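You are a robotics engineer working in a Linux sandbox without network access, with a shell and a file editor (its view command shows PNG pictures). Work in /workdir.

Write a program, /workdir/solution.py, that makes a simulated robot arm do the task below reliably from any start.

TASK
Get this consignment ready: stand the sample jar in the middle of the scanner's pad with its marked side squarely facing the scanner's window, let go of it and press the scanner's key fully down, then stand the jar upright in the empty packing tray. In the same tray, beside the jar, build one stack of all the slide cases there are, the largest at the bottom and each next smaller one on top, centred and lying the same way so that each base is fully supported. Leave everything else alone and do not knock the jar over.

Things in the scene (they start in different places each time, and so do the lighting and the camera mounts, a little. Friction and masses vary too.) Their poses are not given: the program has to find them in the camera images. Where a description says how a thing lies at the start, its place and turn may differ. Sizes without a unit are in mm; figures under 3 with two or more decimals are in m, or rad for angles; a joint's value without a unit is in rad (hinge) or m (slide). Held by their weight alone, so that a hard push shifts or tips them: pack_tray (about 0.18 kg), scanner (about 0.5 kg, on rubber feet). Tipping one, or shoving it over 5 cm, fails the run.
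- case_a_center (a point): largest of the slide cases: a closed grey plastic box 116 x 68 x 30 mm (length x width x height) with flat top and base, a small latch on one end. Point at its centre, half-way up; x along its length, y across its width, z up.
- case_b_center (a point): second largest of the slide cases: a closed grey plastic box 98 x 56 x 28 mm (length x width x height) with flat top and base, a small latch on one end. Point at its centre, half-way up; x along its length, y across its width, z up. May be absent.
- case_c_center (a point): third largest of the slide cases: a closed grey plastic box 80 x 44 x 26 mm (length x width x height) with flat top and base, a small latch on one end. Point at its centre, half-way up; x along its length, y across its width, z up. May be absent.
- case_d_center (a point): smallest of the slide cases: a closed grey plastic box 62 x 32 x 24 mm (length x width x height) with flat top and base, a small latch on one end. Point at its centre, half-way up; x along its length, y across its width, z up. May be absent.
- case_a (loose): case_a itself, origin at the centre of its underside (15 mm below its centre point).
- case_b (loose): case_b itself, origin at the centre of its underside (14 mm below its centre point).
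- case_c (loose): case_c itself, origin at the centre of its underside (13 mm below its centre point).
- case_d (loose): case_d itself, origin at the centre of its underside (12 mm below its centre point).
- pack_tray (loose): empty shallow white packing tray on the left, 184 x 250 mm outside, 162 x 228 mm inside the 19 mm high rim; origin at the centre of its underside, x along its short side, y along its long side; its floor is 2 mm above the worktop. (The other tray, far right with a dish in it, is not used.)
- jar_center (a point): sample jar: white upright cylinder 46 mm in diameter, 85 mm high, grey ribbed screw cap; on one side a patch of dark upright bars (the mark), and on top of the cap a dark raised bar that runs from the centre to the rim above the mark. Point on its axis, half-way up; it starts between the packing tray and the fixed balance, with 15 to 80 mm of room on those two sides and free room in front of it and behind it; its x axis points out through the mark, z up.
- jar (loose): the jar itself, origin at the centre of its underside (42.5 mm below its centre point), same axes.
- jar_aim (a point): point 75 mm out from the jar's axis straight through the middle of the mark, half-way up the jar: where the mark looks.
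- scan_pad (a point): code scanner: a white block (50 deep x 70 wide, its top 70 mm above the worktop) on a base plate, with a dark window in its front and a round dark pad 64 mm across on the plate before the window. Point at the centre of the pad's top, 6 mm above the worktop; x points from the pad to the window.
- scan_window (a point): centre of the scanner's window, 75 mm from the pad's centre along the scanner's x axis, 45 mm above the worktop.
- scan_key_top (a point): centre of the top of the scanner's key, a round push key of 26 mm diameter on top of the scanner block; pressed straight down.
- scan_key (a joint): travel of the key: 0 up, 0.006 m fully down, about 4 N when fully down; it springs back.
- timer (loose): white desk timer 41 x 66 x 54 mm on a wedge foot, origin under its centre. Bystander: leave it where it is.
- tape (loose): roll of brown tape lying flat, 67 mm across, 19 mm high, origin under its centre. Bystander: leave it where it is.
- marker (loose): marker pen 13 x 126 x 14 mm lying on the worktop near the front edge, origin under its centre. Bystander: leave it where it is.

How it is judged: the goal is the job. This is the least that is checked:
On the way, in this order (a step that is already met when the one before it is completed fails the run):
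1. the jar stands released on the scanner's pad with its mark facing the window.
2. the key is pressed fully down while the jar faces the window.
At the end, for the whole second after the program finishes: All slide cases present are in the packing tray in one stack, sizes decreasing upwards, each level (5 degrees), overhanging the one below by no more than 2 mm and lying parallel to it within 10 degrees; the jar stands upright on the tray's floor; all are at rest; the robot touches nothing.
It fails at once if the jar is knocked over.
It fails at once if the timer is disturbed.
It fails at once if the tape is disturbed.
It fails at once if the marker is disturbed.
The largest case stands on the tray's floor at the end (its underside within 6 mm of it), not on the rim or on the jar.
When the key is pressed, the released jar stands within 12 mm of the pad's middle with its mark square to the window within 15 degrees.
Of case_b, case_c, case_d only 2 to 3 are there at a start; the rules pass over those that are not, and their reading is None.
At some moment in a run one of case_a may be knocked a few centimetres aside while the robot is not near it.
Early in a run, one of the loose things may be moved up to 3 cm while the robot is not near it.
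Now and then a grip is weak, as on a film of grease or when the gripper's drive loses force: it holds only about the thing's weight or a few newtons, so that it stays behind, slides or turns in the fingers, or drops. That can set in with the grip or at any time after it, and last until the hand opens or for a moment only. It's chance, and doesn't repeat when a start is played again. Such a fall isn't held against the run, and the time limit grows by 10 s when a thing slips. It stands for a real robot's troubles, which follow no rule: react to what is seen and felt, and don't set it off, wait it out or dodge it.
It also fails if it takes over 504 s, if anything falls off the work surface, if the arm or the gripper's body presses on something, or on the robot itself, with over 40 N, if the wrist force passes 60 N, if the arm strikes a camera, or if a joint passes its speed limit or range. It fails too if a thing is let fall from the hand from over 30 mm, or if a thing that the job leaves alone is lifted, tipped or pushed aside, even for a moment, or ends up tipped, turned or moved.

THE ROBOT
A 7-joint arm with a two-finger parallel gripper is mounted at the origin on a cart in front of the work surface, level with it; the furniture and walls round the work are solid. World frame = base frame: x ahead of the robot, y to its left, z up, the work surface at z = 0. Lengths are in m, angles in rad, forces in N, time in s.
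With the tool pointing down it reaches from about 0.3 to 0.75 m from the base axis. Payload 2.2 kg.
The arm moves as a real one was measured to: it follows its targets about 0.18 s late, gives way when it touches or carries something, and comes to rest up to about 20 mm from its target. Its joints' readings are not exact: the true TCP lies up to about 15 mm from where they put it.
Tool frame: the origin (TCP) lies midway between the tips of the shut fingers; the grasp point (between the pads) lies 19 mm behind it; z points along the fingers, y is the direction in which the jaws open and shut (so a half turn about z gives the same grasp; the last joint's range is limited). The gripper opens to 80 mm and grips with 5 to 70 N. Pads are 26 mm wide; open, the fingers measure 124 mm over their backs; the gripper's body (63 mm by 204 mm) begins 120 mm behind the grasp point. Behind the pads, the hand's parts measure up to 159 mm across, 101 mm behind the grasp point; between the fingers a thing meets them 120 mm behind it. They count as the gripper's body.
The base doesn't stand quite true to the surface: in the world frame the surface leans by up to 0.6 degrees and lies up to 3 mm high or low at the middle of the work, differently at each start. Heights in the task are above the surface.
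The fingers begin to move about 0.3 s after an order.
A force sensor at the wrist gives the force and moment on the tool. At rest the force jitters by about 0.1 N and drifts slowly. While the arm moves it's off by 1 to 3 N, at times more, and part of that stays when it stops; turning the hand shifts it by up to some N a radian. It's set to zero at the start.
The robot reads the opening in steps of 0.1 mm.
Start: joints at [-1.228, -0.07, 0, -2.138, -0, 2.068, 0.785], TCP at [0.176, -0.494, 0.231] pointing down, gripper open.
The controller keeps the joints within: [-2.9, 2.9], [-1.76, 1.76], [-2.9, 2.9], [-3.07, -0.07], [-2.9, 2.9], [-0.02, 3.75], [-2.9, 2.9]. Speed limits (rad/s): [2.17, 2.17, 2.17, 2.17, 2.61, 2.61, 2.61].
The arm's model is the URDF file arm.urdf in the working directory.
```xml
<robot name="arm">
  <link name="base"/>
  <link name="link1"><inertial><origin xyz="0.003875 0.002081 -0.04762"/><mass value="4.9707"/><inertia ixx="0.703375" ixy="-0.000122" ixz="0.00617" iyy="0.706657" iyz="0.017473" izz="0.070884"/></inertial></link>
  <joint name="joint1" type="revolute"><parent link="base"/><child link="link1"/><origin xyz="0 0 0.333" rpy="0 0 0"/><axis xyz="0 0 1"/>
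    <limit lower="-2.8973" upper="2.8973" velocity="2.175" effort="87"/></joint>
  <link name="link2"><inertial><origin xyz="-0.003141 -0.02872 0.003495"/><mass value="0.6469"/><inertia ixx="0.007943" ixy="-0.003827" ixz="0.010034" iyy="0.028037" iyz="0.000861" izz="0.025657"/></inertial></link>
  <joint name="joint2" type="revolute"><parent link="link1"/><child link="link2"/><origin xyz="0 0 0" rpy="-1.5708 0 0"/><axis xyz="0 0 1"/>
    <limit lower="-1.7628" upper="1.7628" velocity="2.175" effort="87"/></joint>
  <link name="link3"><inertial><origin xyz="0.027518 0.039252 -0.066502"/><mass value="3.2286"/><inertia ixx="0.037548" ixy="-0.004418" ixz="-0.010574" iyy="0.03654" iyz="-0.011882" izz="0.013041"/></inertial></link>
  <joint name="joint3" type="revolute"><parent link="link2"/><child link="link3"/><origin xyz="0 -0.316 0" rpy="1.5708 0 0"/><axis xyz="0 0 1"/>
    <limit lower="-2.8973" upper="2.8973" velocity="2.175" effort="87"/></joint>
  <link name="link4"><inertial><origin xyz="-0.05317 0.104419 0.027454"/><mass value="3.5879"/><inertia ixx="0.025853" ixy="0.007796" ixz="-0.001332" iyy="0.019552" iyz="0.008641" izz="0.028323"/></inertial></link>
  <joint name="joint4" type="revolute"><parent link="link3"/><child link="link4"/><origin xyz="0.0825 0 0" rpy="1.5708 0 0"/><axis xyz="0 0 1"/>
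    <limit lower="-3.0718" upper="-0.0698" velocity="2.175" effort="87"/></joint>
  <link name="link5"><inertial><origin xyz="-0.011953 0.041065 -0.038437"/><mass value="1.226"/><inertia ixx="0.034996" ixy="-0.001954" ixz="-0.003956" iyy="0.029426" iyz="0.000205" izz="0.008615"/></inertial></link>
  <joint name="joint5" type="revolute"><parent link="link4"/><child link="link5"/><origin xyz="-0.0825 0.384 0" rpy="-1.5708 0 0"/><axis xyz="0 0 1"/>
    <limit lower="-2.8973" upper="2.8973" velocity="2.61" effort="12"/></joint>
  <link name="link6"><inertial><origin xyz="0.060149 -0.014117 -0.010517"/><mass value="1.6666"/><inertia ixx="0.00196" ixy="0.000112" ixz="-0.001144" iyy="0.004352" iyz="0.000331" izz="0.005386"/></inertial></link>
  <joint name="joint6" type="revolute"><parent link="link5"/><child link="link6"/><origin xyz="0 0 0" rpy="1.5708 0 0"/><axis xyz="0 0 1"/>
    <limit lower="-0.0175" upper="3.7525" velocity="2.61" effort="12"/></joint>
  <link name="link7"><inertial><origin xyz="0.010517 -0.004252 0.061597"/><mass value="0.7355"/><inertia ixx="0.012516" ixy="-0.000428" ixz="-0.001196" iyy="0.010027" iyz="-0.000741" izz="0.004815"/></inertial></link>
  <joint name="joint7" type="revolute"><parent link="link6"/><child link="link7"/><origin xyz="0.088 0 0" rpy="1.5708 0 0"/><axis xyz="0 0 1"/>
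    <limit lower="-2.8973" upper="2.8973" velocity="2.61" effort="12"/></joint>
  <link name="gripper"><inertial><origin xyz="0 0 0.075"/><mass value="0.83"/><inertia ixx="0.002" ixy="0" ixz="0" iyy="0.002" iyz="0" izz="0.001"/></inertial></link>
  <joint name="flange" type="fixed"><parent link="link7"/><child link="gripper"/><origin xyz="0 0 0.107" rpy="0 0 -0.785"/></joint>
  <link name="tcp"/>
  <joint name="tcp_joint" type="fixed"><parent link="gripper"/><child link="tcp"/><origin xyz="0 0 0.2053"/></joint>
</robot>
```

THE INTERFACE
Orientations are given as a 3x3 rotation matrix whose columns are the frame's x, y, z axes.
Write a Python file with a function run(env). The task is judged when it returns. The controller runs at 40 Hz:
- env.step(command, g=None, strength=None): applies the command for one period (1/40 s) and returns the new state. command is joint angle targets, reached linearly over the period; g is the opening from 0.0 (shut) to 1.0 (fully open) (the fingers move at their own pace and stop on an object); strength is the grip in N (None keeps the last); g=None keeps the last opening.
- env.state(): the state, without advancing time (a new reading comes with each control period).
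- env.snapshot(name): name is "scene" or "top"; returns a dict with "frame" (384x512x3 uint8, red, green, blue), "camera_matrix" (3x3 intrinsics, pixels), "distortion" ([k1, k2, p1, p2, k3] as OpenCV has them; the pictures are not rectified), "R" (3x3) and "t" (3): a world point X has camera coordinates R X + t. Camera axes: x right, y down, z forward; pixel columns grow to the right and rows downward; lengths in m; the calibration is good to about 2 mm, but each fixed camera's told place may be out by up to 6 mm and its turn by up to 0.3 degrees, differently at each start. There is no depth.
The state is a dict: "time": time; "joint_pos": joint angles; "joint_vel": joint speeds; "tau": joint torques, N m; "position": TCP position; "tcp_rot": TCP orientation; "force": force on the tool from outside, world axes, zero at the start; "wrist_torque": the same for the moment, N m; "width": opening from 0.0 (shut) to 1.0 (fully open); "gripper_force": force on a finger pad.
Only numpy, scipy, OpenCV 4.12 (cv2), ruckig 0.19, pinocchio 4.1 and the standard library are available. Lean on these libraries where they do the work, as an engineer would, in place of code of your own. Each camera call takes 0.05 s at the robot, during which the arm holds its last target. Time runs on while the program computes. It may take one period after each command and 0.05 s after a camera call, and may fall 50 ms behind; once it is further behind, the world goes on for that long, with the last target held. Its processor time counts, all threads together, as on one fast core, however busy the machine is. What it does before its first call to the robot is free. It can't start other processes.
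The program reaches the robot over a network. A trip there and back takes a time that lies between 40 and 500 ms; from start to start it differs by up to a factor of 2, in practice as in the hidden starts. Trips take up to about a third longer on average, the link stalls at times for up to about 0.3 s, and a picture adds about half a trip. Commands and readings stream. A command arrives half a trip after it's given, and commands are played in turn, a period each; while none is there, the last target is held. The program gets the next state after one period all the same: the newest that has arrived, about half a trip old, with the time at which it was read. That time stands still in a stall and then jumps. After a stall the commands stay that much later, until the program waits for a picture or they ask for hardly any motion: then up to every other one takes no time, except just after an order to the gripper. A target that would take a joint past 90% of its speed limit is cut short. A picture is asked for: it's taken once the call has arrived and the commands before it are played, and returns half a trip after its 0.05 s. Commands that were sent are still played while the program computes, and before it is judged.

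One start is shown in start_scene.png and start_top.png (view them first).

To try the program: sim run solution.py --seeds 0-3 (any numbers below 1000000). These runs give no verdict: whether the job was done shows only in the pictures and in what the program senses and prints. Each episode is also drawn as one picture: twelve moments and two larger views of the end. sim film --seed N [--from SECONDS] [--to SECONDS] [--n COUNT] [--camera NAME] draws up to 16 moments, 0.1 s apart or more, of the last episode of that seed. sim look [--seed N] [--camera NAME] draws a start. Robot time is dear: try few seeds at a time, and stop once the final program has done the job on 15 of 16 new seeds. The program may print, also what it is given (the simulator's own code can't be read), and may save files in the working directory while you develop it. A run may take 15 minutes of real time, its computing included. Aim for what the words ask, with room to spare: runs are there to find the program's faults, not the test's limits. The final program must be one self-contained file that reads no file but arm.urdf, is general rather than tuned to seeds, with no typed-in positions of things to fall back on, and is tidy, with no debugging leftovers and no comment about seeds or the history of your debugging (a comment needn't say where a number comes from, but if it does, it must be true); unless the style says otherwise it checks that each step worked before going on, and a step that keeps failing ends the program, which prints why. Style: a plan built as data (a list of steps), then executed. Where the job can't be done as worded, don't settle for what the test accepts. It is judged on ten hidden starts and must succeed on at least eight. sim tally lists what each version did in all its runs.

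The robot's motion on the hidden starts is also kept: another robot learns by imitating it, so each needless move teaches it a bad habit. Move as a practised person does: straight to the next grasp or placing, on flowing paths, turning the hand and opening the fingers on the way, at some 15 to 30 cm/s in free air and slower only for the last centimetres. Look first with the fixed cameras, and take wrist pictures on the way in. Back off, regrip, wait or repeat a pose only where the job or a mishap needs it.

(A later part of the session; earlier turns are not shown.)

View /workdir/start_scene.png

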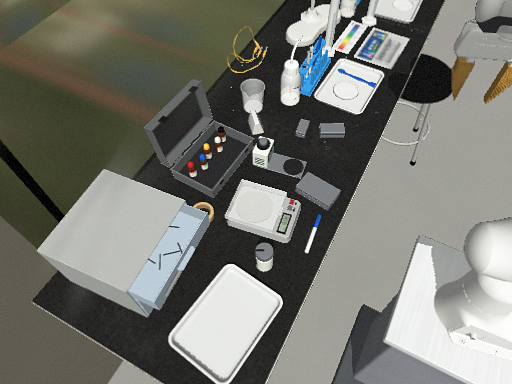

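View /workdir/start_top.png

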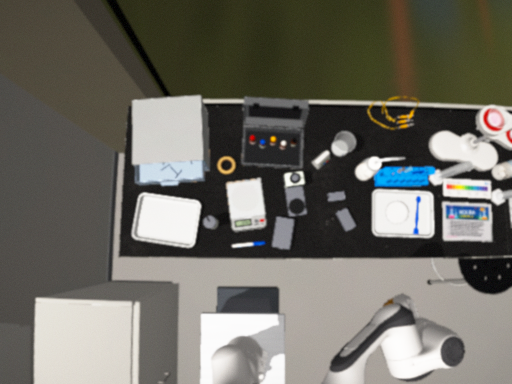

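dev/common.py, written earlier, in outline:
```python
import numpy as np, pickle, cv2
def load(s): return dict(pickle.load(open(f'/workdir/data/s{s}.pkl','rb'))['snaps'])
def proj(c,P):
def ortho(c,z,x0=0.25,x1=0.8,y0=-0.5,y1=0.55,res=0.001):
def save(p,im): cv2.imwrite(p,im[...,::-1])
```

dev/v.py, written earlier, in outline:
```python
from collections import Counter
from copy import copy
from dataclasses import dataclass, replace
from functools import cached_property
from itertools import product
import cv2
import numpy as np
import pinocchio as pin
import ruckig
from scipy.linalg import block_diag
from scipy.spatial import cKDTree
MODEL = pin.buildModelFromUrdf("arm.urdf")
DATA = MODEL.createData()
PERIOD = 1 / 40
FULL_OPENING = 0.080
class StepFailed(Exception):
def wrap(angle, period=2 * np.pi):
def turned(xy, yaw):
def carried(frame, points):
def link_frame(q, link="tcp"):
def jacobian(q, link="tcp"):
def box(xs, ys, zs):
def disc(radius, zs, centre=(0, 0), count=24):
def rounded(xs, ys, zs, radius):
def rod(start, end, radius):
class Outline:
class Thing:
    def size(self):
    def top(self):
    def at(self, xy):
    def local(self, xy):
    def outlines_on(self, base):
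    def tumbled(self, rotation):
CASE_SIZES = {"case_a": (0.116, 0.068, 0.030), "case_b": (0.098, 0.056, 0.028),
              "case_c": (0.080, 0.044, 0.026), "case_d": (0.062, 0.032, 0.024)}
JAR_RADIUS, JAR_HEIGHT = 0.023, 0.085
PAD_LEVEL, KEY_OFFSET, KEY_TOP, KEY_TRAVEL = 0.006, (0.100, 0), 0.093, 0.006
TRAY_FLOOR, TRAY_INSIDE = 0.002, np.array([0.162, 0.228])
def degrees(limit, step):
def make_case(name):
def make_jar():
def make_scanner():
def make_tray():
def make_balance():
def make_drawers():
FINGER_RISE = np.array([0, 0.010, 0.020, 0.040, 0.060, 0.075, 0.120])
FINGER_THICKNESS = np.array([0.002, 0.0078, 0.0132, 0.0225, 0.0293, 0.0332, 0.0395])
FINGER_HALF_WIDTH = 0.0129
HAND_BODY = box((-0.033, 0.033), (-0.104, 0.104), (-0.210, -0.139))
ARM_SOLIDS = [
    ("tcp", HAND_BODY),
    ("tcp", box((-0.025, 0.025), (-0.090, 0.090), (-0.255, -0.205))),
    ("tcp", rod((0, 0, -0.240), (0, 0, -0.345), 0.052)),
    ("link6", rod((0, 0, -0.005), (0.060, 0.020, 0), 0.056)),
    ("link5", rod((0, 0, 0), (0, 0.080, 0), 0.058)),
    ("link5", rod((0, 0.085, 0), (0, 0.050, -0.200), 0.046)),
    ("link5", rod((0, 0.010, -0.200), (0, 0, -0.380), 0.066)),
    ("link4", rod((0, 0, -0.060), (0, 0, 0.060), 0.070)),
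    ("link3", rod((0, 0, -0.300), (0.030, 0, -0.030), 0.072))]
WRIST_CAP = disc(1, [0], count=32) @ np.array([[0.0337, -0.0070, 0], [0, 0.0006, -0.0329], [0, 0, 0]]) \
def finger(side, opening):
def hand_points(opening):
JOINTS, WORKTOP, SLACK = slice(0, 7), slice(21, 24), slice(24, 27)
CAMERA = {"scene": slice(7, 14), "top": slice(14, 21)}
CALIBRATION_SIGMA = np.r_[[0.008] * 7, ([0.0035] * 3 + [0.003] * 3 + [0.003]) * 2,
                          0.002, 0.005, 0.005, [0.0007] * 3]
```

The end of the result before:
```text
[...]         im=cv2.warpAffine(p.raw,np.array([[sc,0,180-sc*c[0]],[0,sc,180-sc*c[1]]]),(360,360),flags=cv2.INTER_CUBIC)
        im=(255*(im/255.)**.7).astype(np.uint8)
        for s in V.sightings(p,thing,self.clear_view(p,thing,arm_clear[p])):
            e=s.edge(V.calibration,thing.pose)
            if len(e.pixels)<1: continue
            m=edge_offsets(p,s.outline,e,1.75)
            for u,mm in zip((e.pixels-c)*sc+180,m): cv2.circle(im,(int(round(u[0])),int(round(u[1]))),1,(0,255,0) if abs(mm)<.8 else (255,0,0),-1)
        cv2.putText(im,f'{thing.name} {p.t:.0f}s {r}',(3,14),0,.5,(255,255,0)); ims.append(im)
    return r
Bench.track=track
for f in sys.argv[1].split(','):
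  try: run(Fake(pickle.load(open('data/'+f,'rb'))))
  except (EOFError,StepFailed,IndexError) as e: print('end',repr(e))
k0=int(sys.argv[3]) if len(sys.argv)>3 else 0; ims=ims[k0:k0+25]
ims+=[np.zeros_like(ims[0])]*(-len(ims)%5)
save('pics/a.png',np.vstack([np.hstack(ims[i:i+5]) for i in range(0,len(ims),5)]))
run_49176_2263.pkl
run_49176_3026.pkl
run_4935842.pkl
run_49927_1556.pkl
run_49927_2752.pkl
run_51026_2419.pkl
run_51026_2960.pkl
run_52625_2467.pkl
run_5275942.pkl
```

```bash
cd /workdir; grep -i drawn logs/r2.txt; sed -n 230,300p logs/r2.txt
```

```text
seed 2 drawn, picture: /workdir/pics/film_80_2.png
seed 3 drawn, picture: /workdir/pics/film_80_3.png
seed 4 drawn, picture: /workdir/pics/film_80_4.png
       track case_c share 0.64 q 0.94 0.94 doubt 0.6 moved [-0.8 -0.5 -0.5]
       track case_d share 1.00 q 1.00 1.00 doubt 0.6 moved [3.7 1.3 0.1]
       track tray share 0.87 q 1.00 1.00 doubt 0.4 moved [-0. -0. -0.]
       track case_a share 1.00 q 0.98 0.98 doubt 0.7 moved [-0.2  0.9  0.2]
       track jar share 1.00 q 0.95 0.95 doubt 0.5 moved [ 0.1 -0.2 -9.2]
        mark 0.7
      pick case_c shift 0.000 h 0.008 open 0.064 room 37
      gripped case_c t=46.8 w 41.5 F 40.0 err [0.2 0.6 0.2 2.4 0.6] fz -0.2
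             the grip on the case_c went weak
     47.9 s  put the case_c on the case_a
      pick case_c shift 0.000 h 0.008 open 0.064 room 37
      gripped case_c t=49.0 w 41.1 F 40.1 err [0.  0.8 0.2 2.5 1.4] fz -0.1
      look ['scene'] t=52.7 hand q 0.81 corr [-0.3  0.5 -0.4  0.1  0.1] err [-0.4 -1.1 -1.1 -0.9  2.4] load 0.86
       track case_a share 0.64 q 0.99 0.99 doubt 0.7 moved [0.4 0.4 0.2]
      set case_c t=54.9 err [-1.  -1.5 -3.1 -0.5  4. ] ref -1.0 fz 3.9 room 31
     55.4 s  put the case_d on the case_c
      look ['scene'] t=59.2 hand q 0.90 corr [ 0.5 -0.3  0.3  0.3  0.1] err [0.1 0.9 0.6 0.5 2.5] load 0.00
       track case_d share 0.82 q 0.89 0.89 doubt 0.6 moved [ 0.   1.1 -0.4]
       track tray share 0.87 q 1.00 1.00 doubt 0.4 moved [ 0.2  0.  -0. ]
       track case_a share 0.84 q 0.98 0.98 doubt 0.7 moved [-0.1  1.   0.2]
       track jar share 1.00 q 0.90 0.90 doubt 0.5 moved [-0.1  0.1  1.1]
        mark -1.1
       track case_c share 1.00 q 0.83 0.83 doubt 0.7 moved [ 3.8 -1.5  0.2]
      pick case_d shift 0.000 h 0.008 open 0.052 room 22
      gripped case_d t=61.0 w 28.9 F 40.1 err [-0.  -0.   0.4 -0.   1.5] fz 0.1
      look ['scene'] t=64.4 hand q 0.82 corr [-0.6  0.2 -0.3  0.1  0.1] err [-0.3 -0.9 -0.6 -0.4  1.7] load 0.43
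       track case_a share 0.72 q 0.96 0.96 doubt 0.7 moved [0.1 0.7 0.1]
       track case_c share 0.61 q 0.96 0.96 doubt 0.8 moved [ 3.5 -1.5 -0.3]
      set case_d t=66.5 err [-0.4 -1.2 -2.2 -0.2  2.3] ref -1.0 fz 0.6 room 47
     67.0 s  withdraw and check the tray
      look ['scene'] t=69.5 hand q 0.90 corr [ 1.2  0.   0.3 -1.7 -0.6] err [ 0.2  0.3 -0.4  0.3  0.6] load 0.00
       track tray share 0.86 q 1.00 1.00 doubt 0.4 moved [ 0.  -0.2 -0. ]
       track case_a share 0.84 q 0.97 0.97 doubt 0.7 moved [-0.   0.8  0.2]
       track jar share 1.00 q 0.93 0.93 doubt 0.5 moved [ 0.2 -0.3 -7.9]
        mark 1.0
       track case_d share 1.00 q 0.89 0.89 doubt 0.8 moved [ 1.5 -1.2 -0.2]
      final case_c [0.8 1.7] 0.0
      final case_d [-0.3 -1.2] 0.0
     69.5 s  done
    WEAK 0.16 s after grip at t=46.9, lasted 0.51, opened, pos [ 0.509 -0.359  0.018]
    WEAK 5.05 s after grip at t=66.1, lasted 0.42, opened, pos [0.541 0.288 0.075]
    GRIPS 6
    LOG run_51026_2419.pkl
seed 2 drawn, picture: /workdir/pics/film_80_2.png
seed 3 drawn, picture: /workdir/pics/film_80_3.png
seed 4 drawn, picture: /workdir/pics/film_80_4.png
3 run
```

View /workdir/pics/film_80_4.png

View /workdir/pics/film_80_3.png

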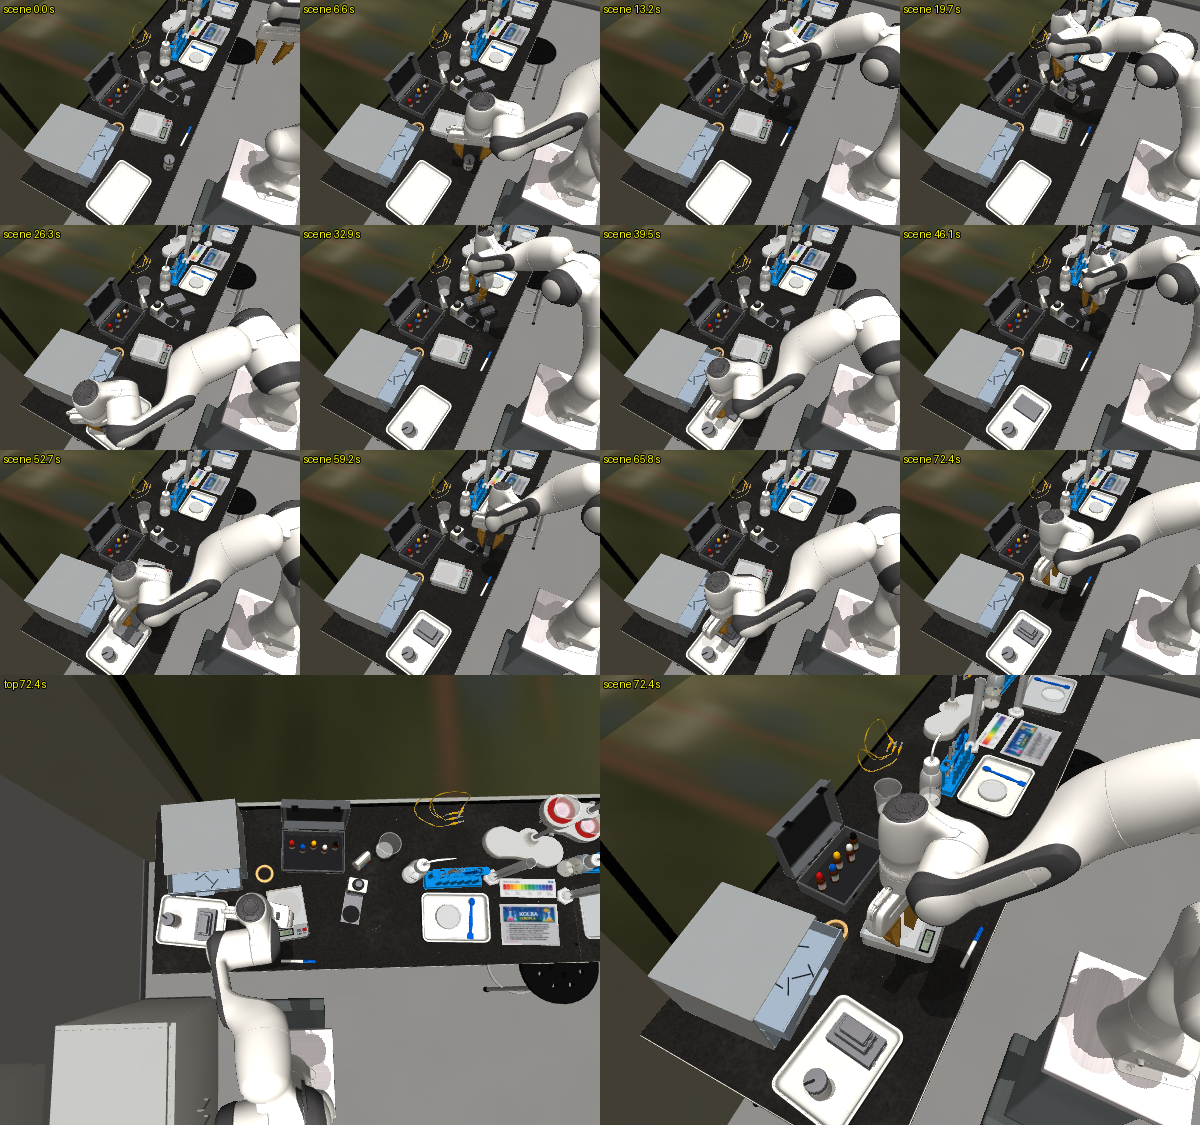

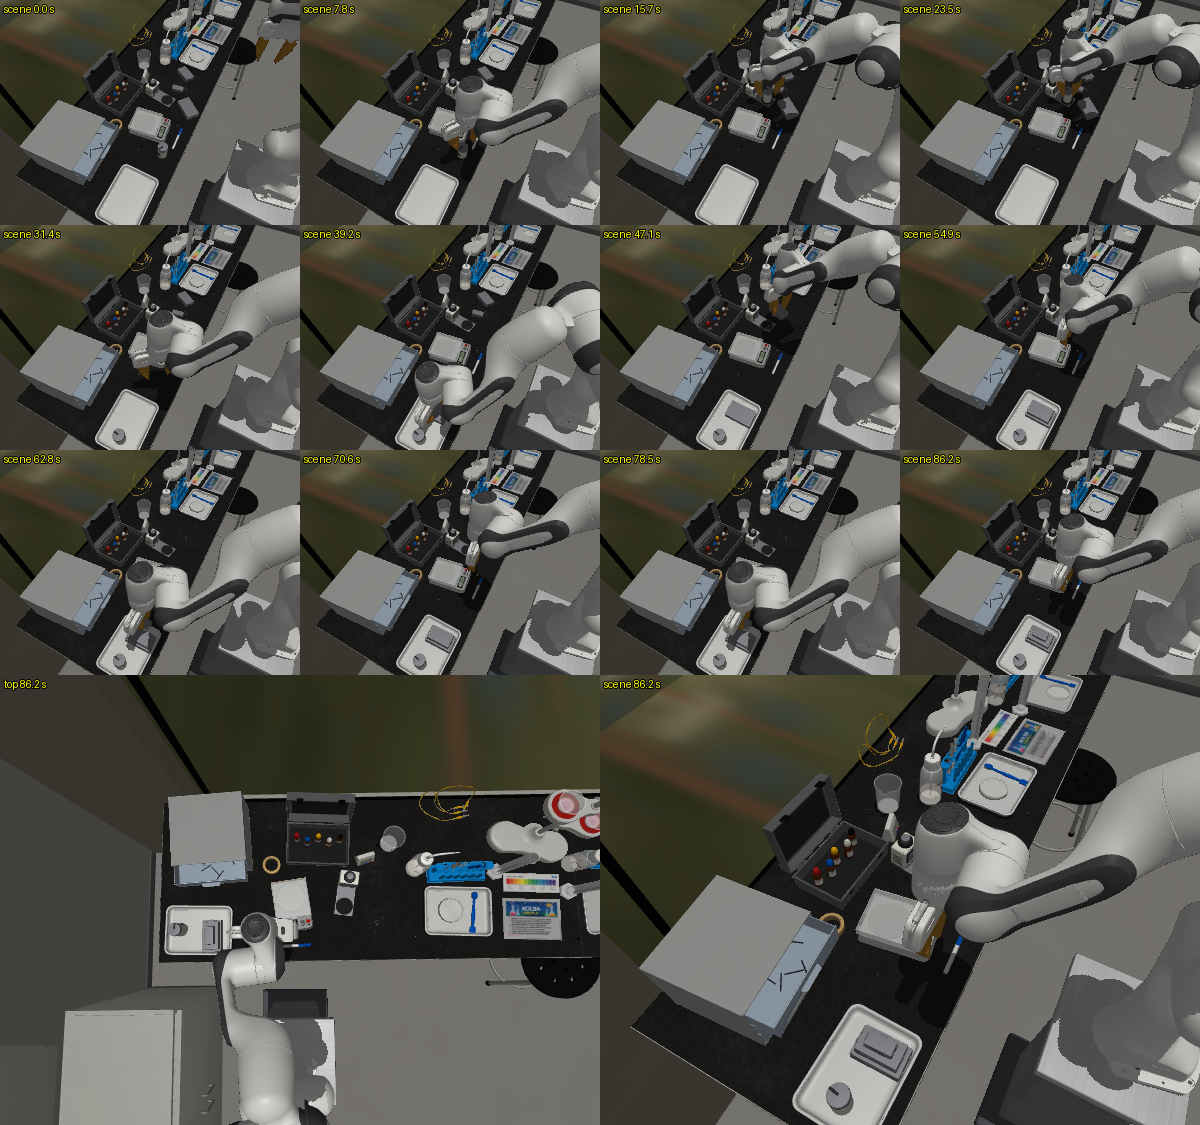

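```bash
cd /workdir; cat dev/pl.py; python3 dev/pl.py run_51026_2419.pkl 0 42 || python3 dev/pl.py data/run_51026_2419.pkl 0 42
```

View /workdir/pics/a.png

```text
import sys; sys.path.insert(0,'dev')
from common import *
log=pickle.load(open('data/'+sys.argv[1],'rb')); t0,t1=(float(sys.argv[2]),float(sys.argv[3])) if len(sys.argv)>2 else (0,1e9)
L=[l for l in log if l[0]=='step' and t0<=l[3]['time']<=t1]
S={k:np.array([l[3][k] for l in L]) for k in L[0][3]}; t=S['time']
tu,i=np.unique(t,return_index=True); T=np.arange(tu[0],tu[-1],.05); P=np.array([np.interp(T,tu,S['position'][i,k]) for k in range(3)]).T
plot('pics/a.png',[('width mm, cmd, grip force',[(t,S['width']*80),(t,np.array([l[2] for l in L])*80),(t,S['gripper_force'])]),('force',[(t,S['force'][:,i]) for i in range(3)]),('torque',[(t,S['wrist_torque'][:,i]) for i in range(3)]),('z',[(t,S['position'][:,2])]),('xy',[(t,S['position'][:,i]) for i in range(2)]),('speed, j7 vel/10',[(T[1:],np.linalg.norm(np.diff(P,axis=0),axis=1)/.05),(t,S['joint_vel'][:,6]/10)])],H=220)
```

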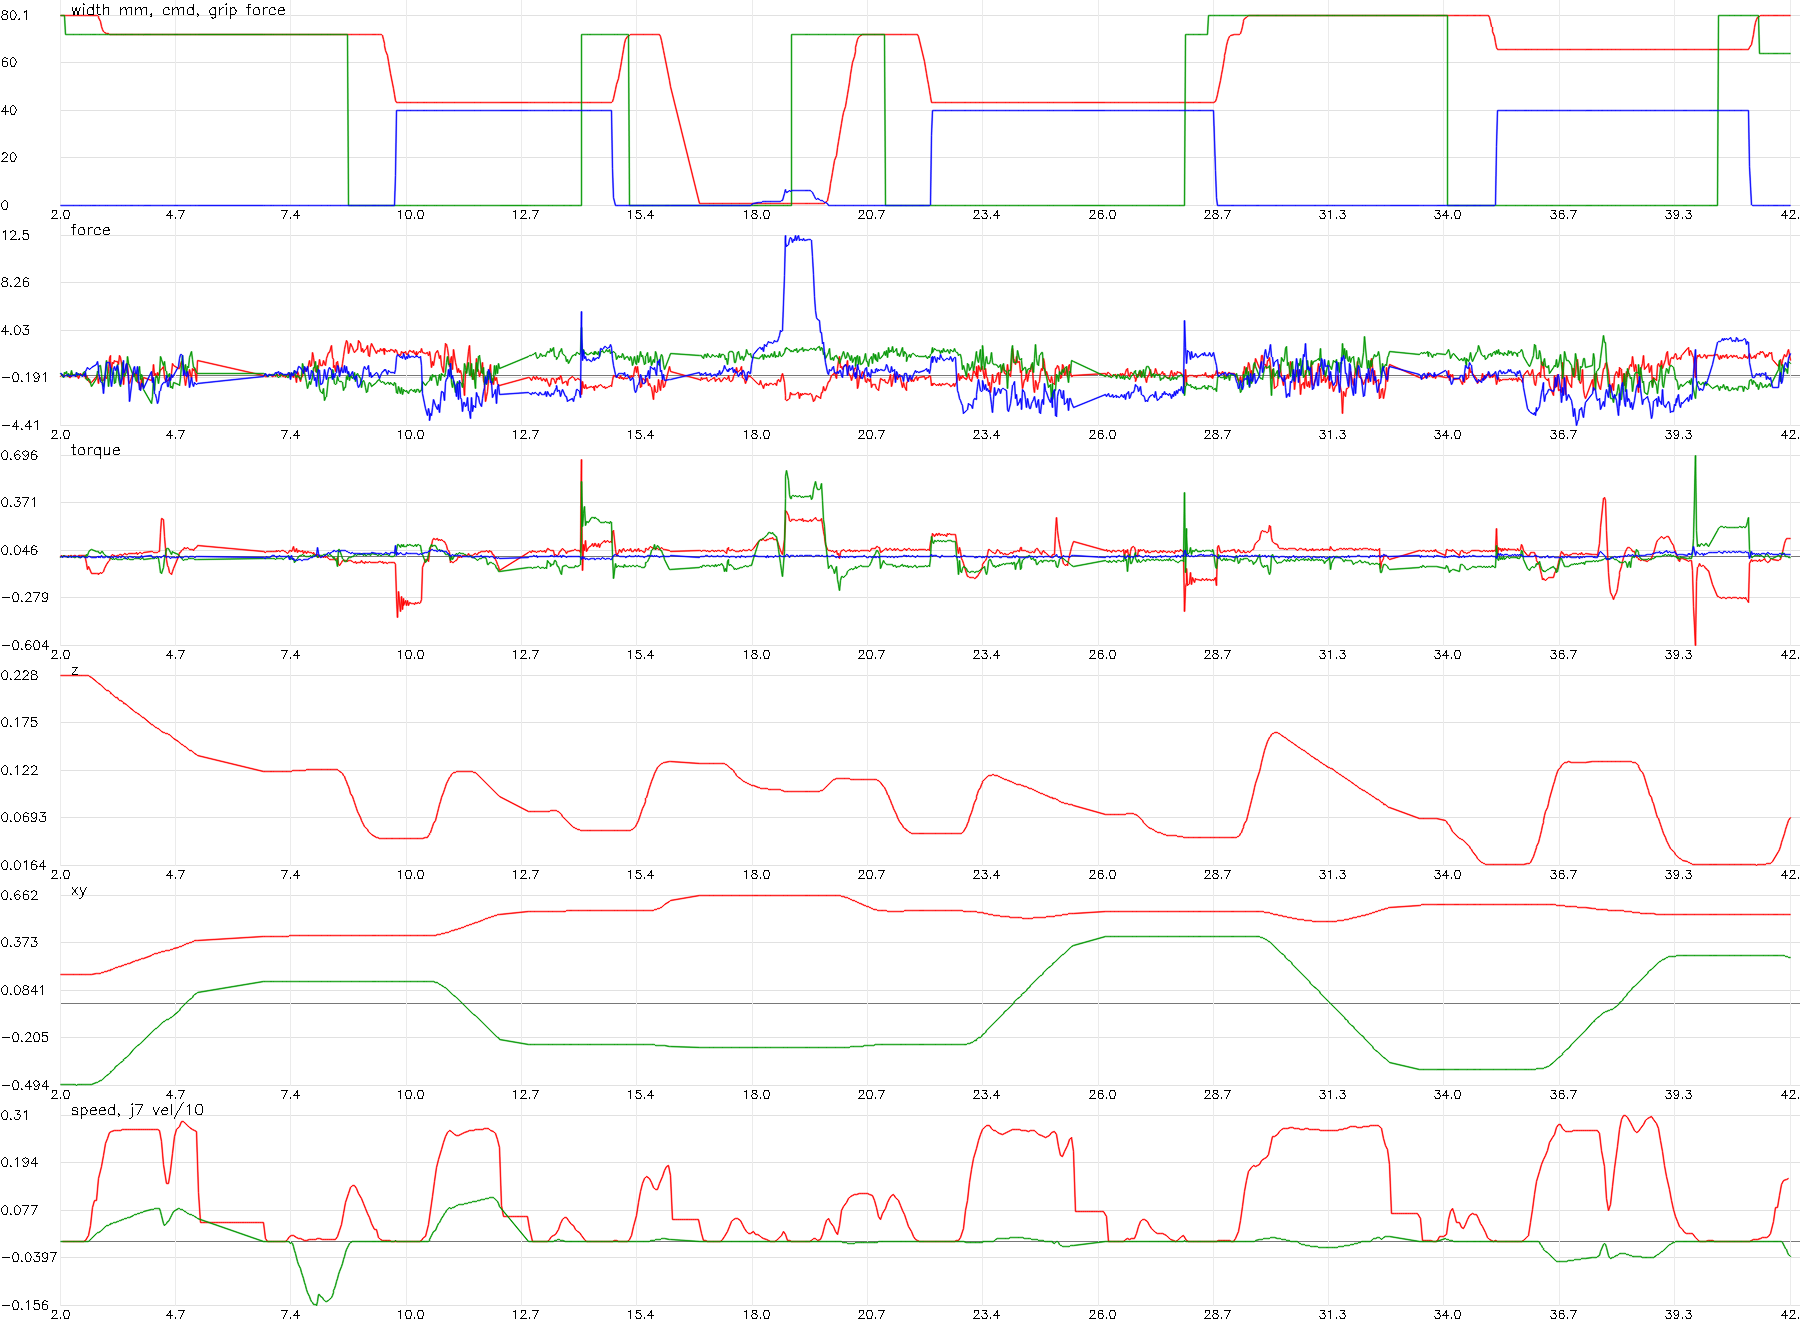

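```bash
cd /workdir; cat dev/t3.py; cat > dev/t4.py <<'EOF'
import os; os.environ['OMP_NUM_THREADS']='1'
import sys; sys.path.insert(0,'dev')
from common import *; import v
from v import *
import io, contextlib
class Env:
    def __init__(s,seed): s.d=pickle.load(open(f'data/s{seed}.pkl','rb')); s.snaps=dict(s.d['snaps'])
    def state(s): return s.d['state']
    def snapshot(s,n): return s.snaps[n]
def mk(seed):
    job=Job(Env(seed))
    with contextlib.redirect_stdout(io.StringIO()): job.survey()
    return job
if __name__=='__main__':
  for seed in range(32):
    job=mk(seed); b=job.bench; jar=b['jar']; spot=make_plan(b)[0].spot()
    g0=job.choose_grasp(jar,spot)
    job.just_seen={jar}; g=job.choose_grasp(jar,spot); job.arm.opening=g.opening
    over=job.above(job.grasp_pose(jar,g),jar.top); sc=b.first_pictures[0]
    out=[]
    for up in 0,.025,.05:
        c=job.view_from(over+(0,0,up,0,0),sc); out.append((round(b.share_in_view(sc,jar,c),2), job.vision.mark_direction(jar,[(sc,b.clear_view(sc,jar,c))]) is not None))
    print(seed, np.degrees([job.arm.pose[3],jar.pose[2]+g0.turn,over[3]]).round(), round(job.room(job.grasp_pose(jar,g),g.opening,jar),3), g.height,g.opening, out)
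EOF
python3 -c "
import pickle; d=pickle.load(open('data/s0.pkl','rb')); print(d.keys())"; python3 dev/t4.py
```

```text
import os; os.environ['OMP_NUM_THREADS']='1'
import sys,time; sys.path.insert(0,'dev')
from common import *; from v import *
np.set_printoptions(precision=3,suppress=True,linewidth=170)
for seed in range(64):
    d=pickle.load(open(f'data/s{seed}.pkl','rb')); P={n:Picture(n,c,d['state']) for n,c in d['snaps']}
    B=Bench(); t0=time.process_time()
    try: B.survey(P['scene'],P['top'])
    except StepFailed as e: print(seed,e); continue
    t=time.process_time()-t0; j=B['jar']; m=[]
    for p in P.values(): m.append(B.vision.mark_direction(j,[(p,B.arm_clear(p))]))
    print(seed,''.join(c.name[-1] for c in B.cases),'%.2f'%t,'mark diff',None if None in m else np.degrees(wrap(m[0]-m[1])).round(1),'drawers',B['drawers'].pose,'bal',B['balance'].pose,'tray',B['tray'].pose,'jar',j.pose[:2])
dict_keys(['state', 'snaps'])
0 [-71. -71. -71.] 0.046 0.036 0.072 [(1.0, True), (1.0, True), (1.0, True)]
1 [-71. -56. -56.] 0.016 0.036 0.072 [(1.0, True), (1.0, True), (1.0, True)]
2 [-71. -71. -71.] 0.016 0.036 0.072 [(1.0, True), (1.0, True), (1.0, True)]
3 [-71. -56. -56.] 0.012 0.058 0.072 [(1.0, True), (1.0, True), (1.0, True)]
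4 [-71. -71.   4.] 0.036 0.036 0.072 [(0.1, False), (0.18, False), (0.25, False)]
5 [-71.   4.   4.] 0.008 0.058 0.072 [(0.6, False), (0.69, False), (0.79, False)]
6 [-71. -71. -71.] 0.03 0.036 0.072 [(1.0, True), (1.0, True), (1.0, True)]
7 [-71. -71. -71.] 0.027 0.036 0.072 [(1.0, True), (1.0, True), (1.0, True)]
8 [-71. -41. -41.] 0.027 0.036 0.072 [(0.96, True), (0.99, True), (1.0, True)]
9 [-71. -26. -26.] 0.017 0.036 0.072 [(0.78, True), (0.82, True), (0.91, True)]
10 [-71. -86. -86.] 0.02 0.036 0.072 [(1.0, True), (1.0, True), (1.0, True)]
11 [-71. -26. -11.] 0.01 0.036 0.072 [(0.69, True), (0.77, True), (0.85, True)]
12 [-71.  19.  19.] 0.007 0.036 0.072 [(0.45, False), (0.56, False), (0.71, False)]
13 [-71.   4.   4.] 0.016 0.058 0.072 [(0.55, False), (0.66, False), (0.78, False)]
14 [-71. -71. -71.] 0.02 0.036 0.072 [(1.0, True), (1.0, True), (1.0, True)]
15 [-71. -26. -26.] 0.014 0.036 0.072 [(0.59, False), (0.71, False), (0.83, True)]
16 [-71. -71. -71.] 0.049 0.036 0.072 [(1.0, True), (1.0, True), (1.0, True)]
17 [-71. -71. -71.] 0.017 0.036 0.072 [(1.0, True), (1.0, True), (1.0, True)]
18 [-71. -11. -11.] 0.011 0.036 0.072 [(0.65, False), (0.73, False), (0.82, True)]
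19 [-71. -71. -71.] 0.029 0.036 0.072 [(1.0, True), (1.0, True), (1.0, True)]
20 [-71.  19.  34.] 0.011 0.036 0.072 [(0.27, False), (0.48, False), (0.65, False)]
21 [-71. -71. -71.] 0.028 0.036 0.072 [(1.0, True), (1.0, True), (1.0, True)]
22 [-71. -71. -71.] 0.039 0.036 0.072 [(1.0, True), (1.0, True), (1.0, True)]
23 [-71. -71. -71.] 0.029 0.036 0.072 [(1.0, True), (1.0, True), (1.0, True)]
24 [-71. -71. -71.] 0.021 0.036 0.072 [(1.0, True), (1.0, True), (1.0, True)]
25 [-71. -71. -71.] 0.024 0.036 0.072 [(1.0, True), (1.0, True), (1.0, True)]
26 [-71. -26.   4.] 0.017 0.036 0.072 [(0.58, False), (0.7, False), (0.79, False)]
27 [-71. -26. -26.] 0.017 0.036 0.072 [(0.77, True), (0.82, True), (0.91, True)]
28 [-71. -71. -71.] 0.03 0.036 0.072 [(1.0, True), (1.0, True), (1.0, True)]
29 [-71.   4.   4.] 0.014 0.036 0.072 [(0.52, False), (0.62, False), (0.72, False)]
30 [-71. -71. -71.] 0.018 0.036 0.072 [(1.0, True), (1.0, True), (1.0, True)]
31 [-71. -71. -71.] 0.022 0.036 0.072 [(1.0, True), (1.0, True), (1.0, True)]
```

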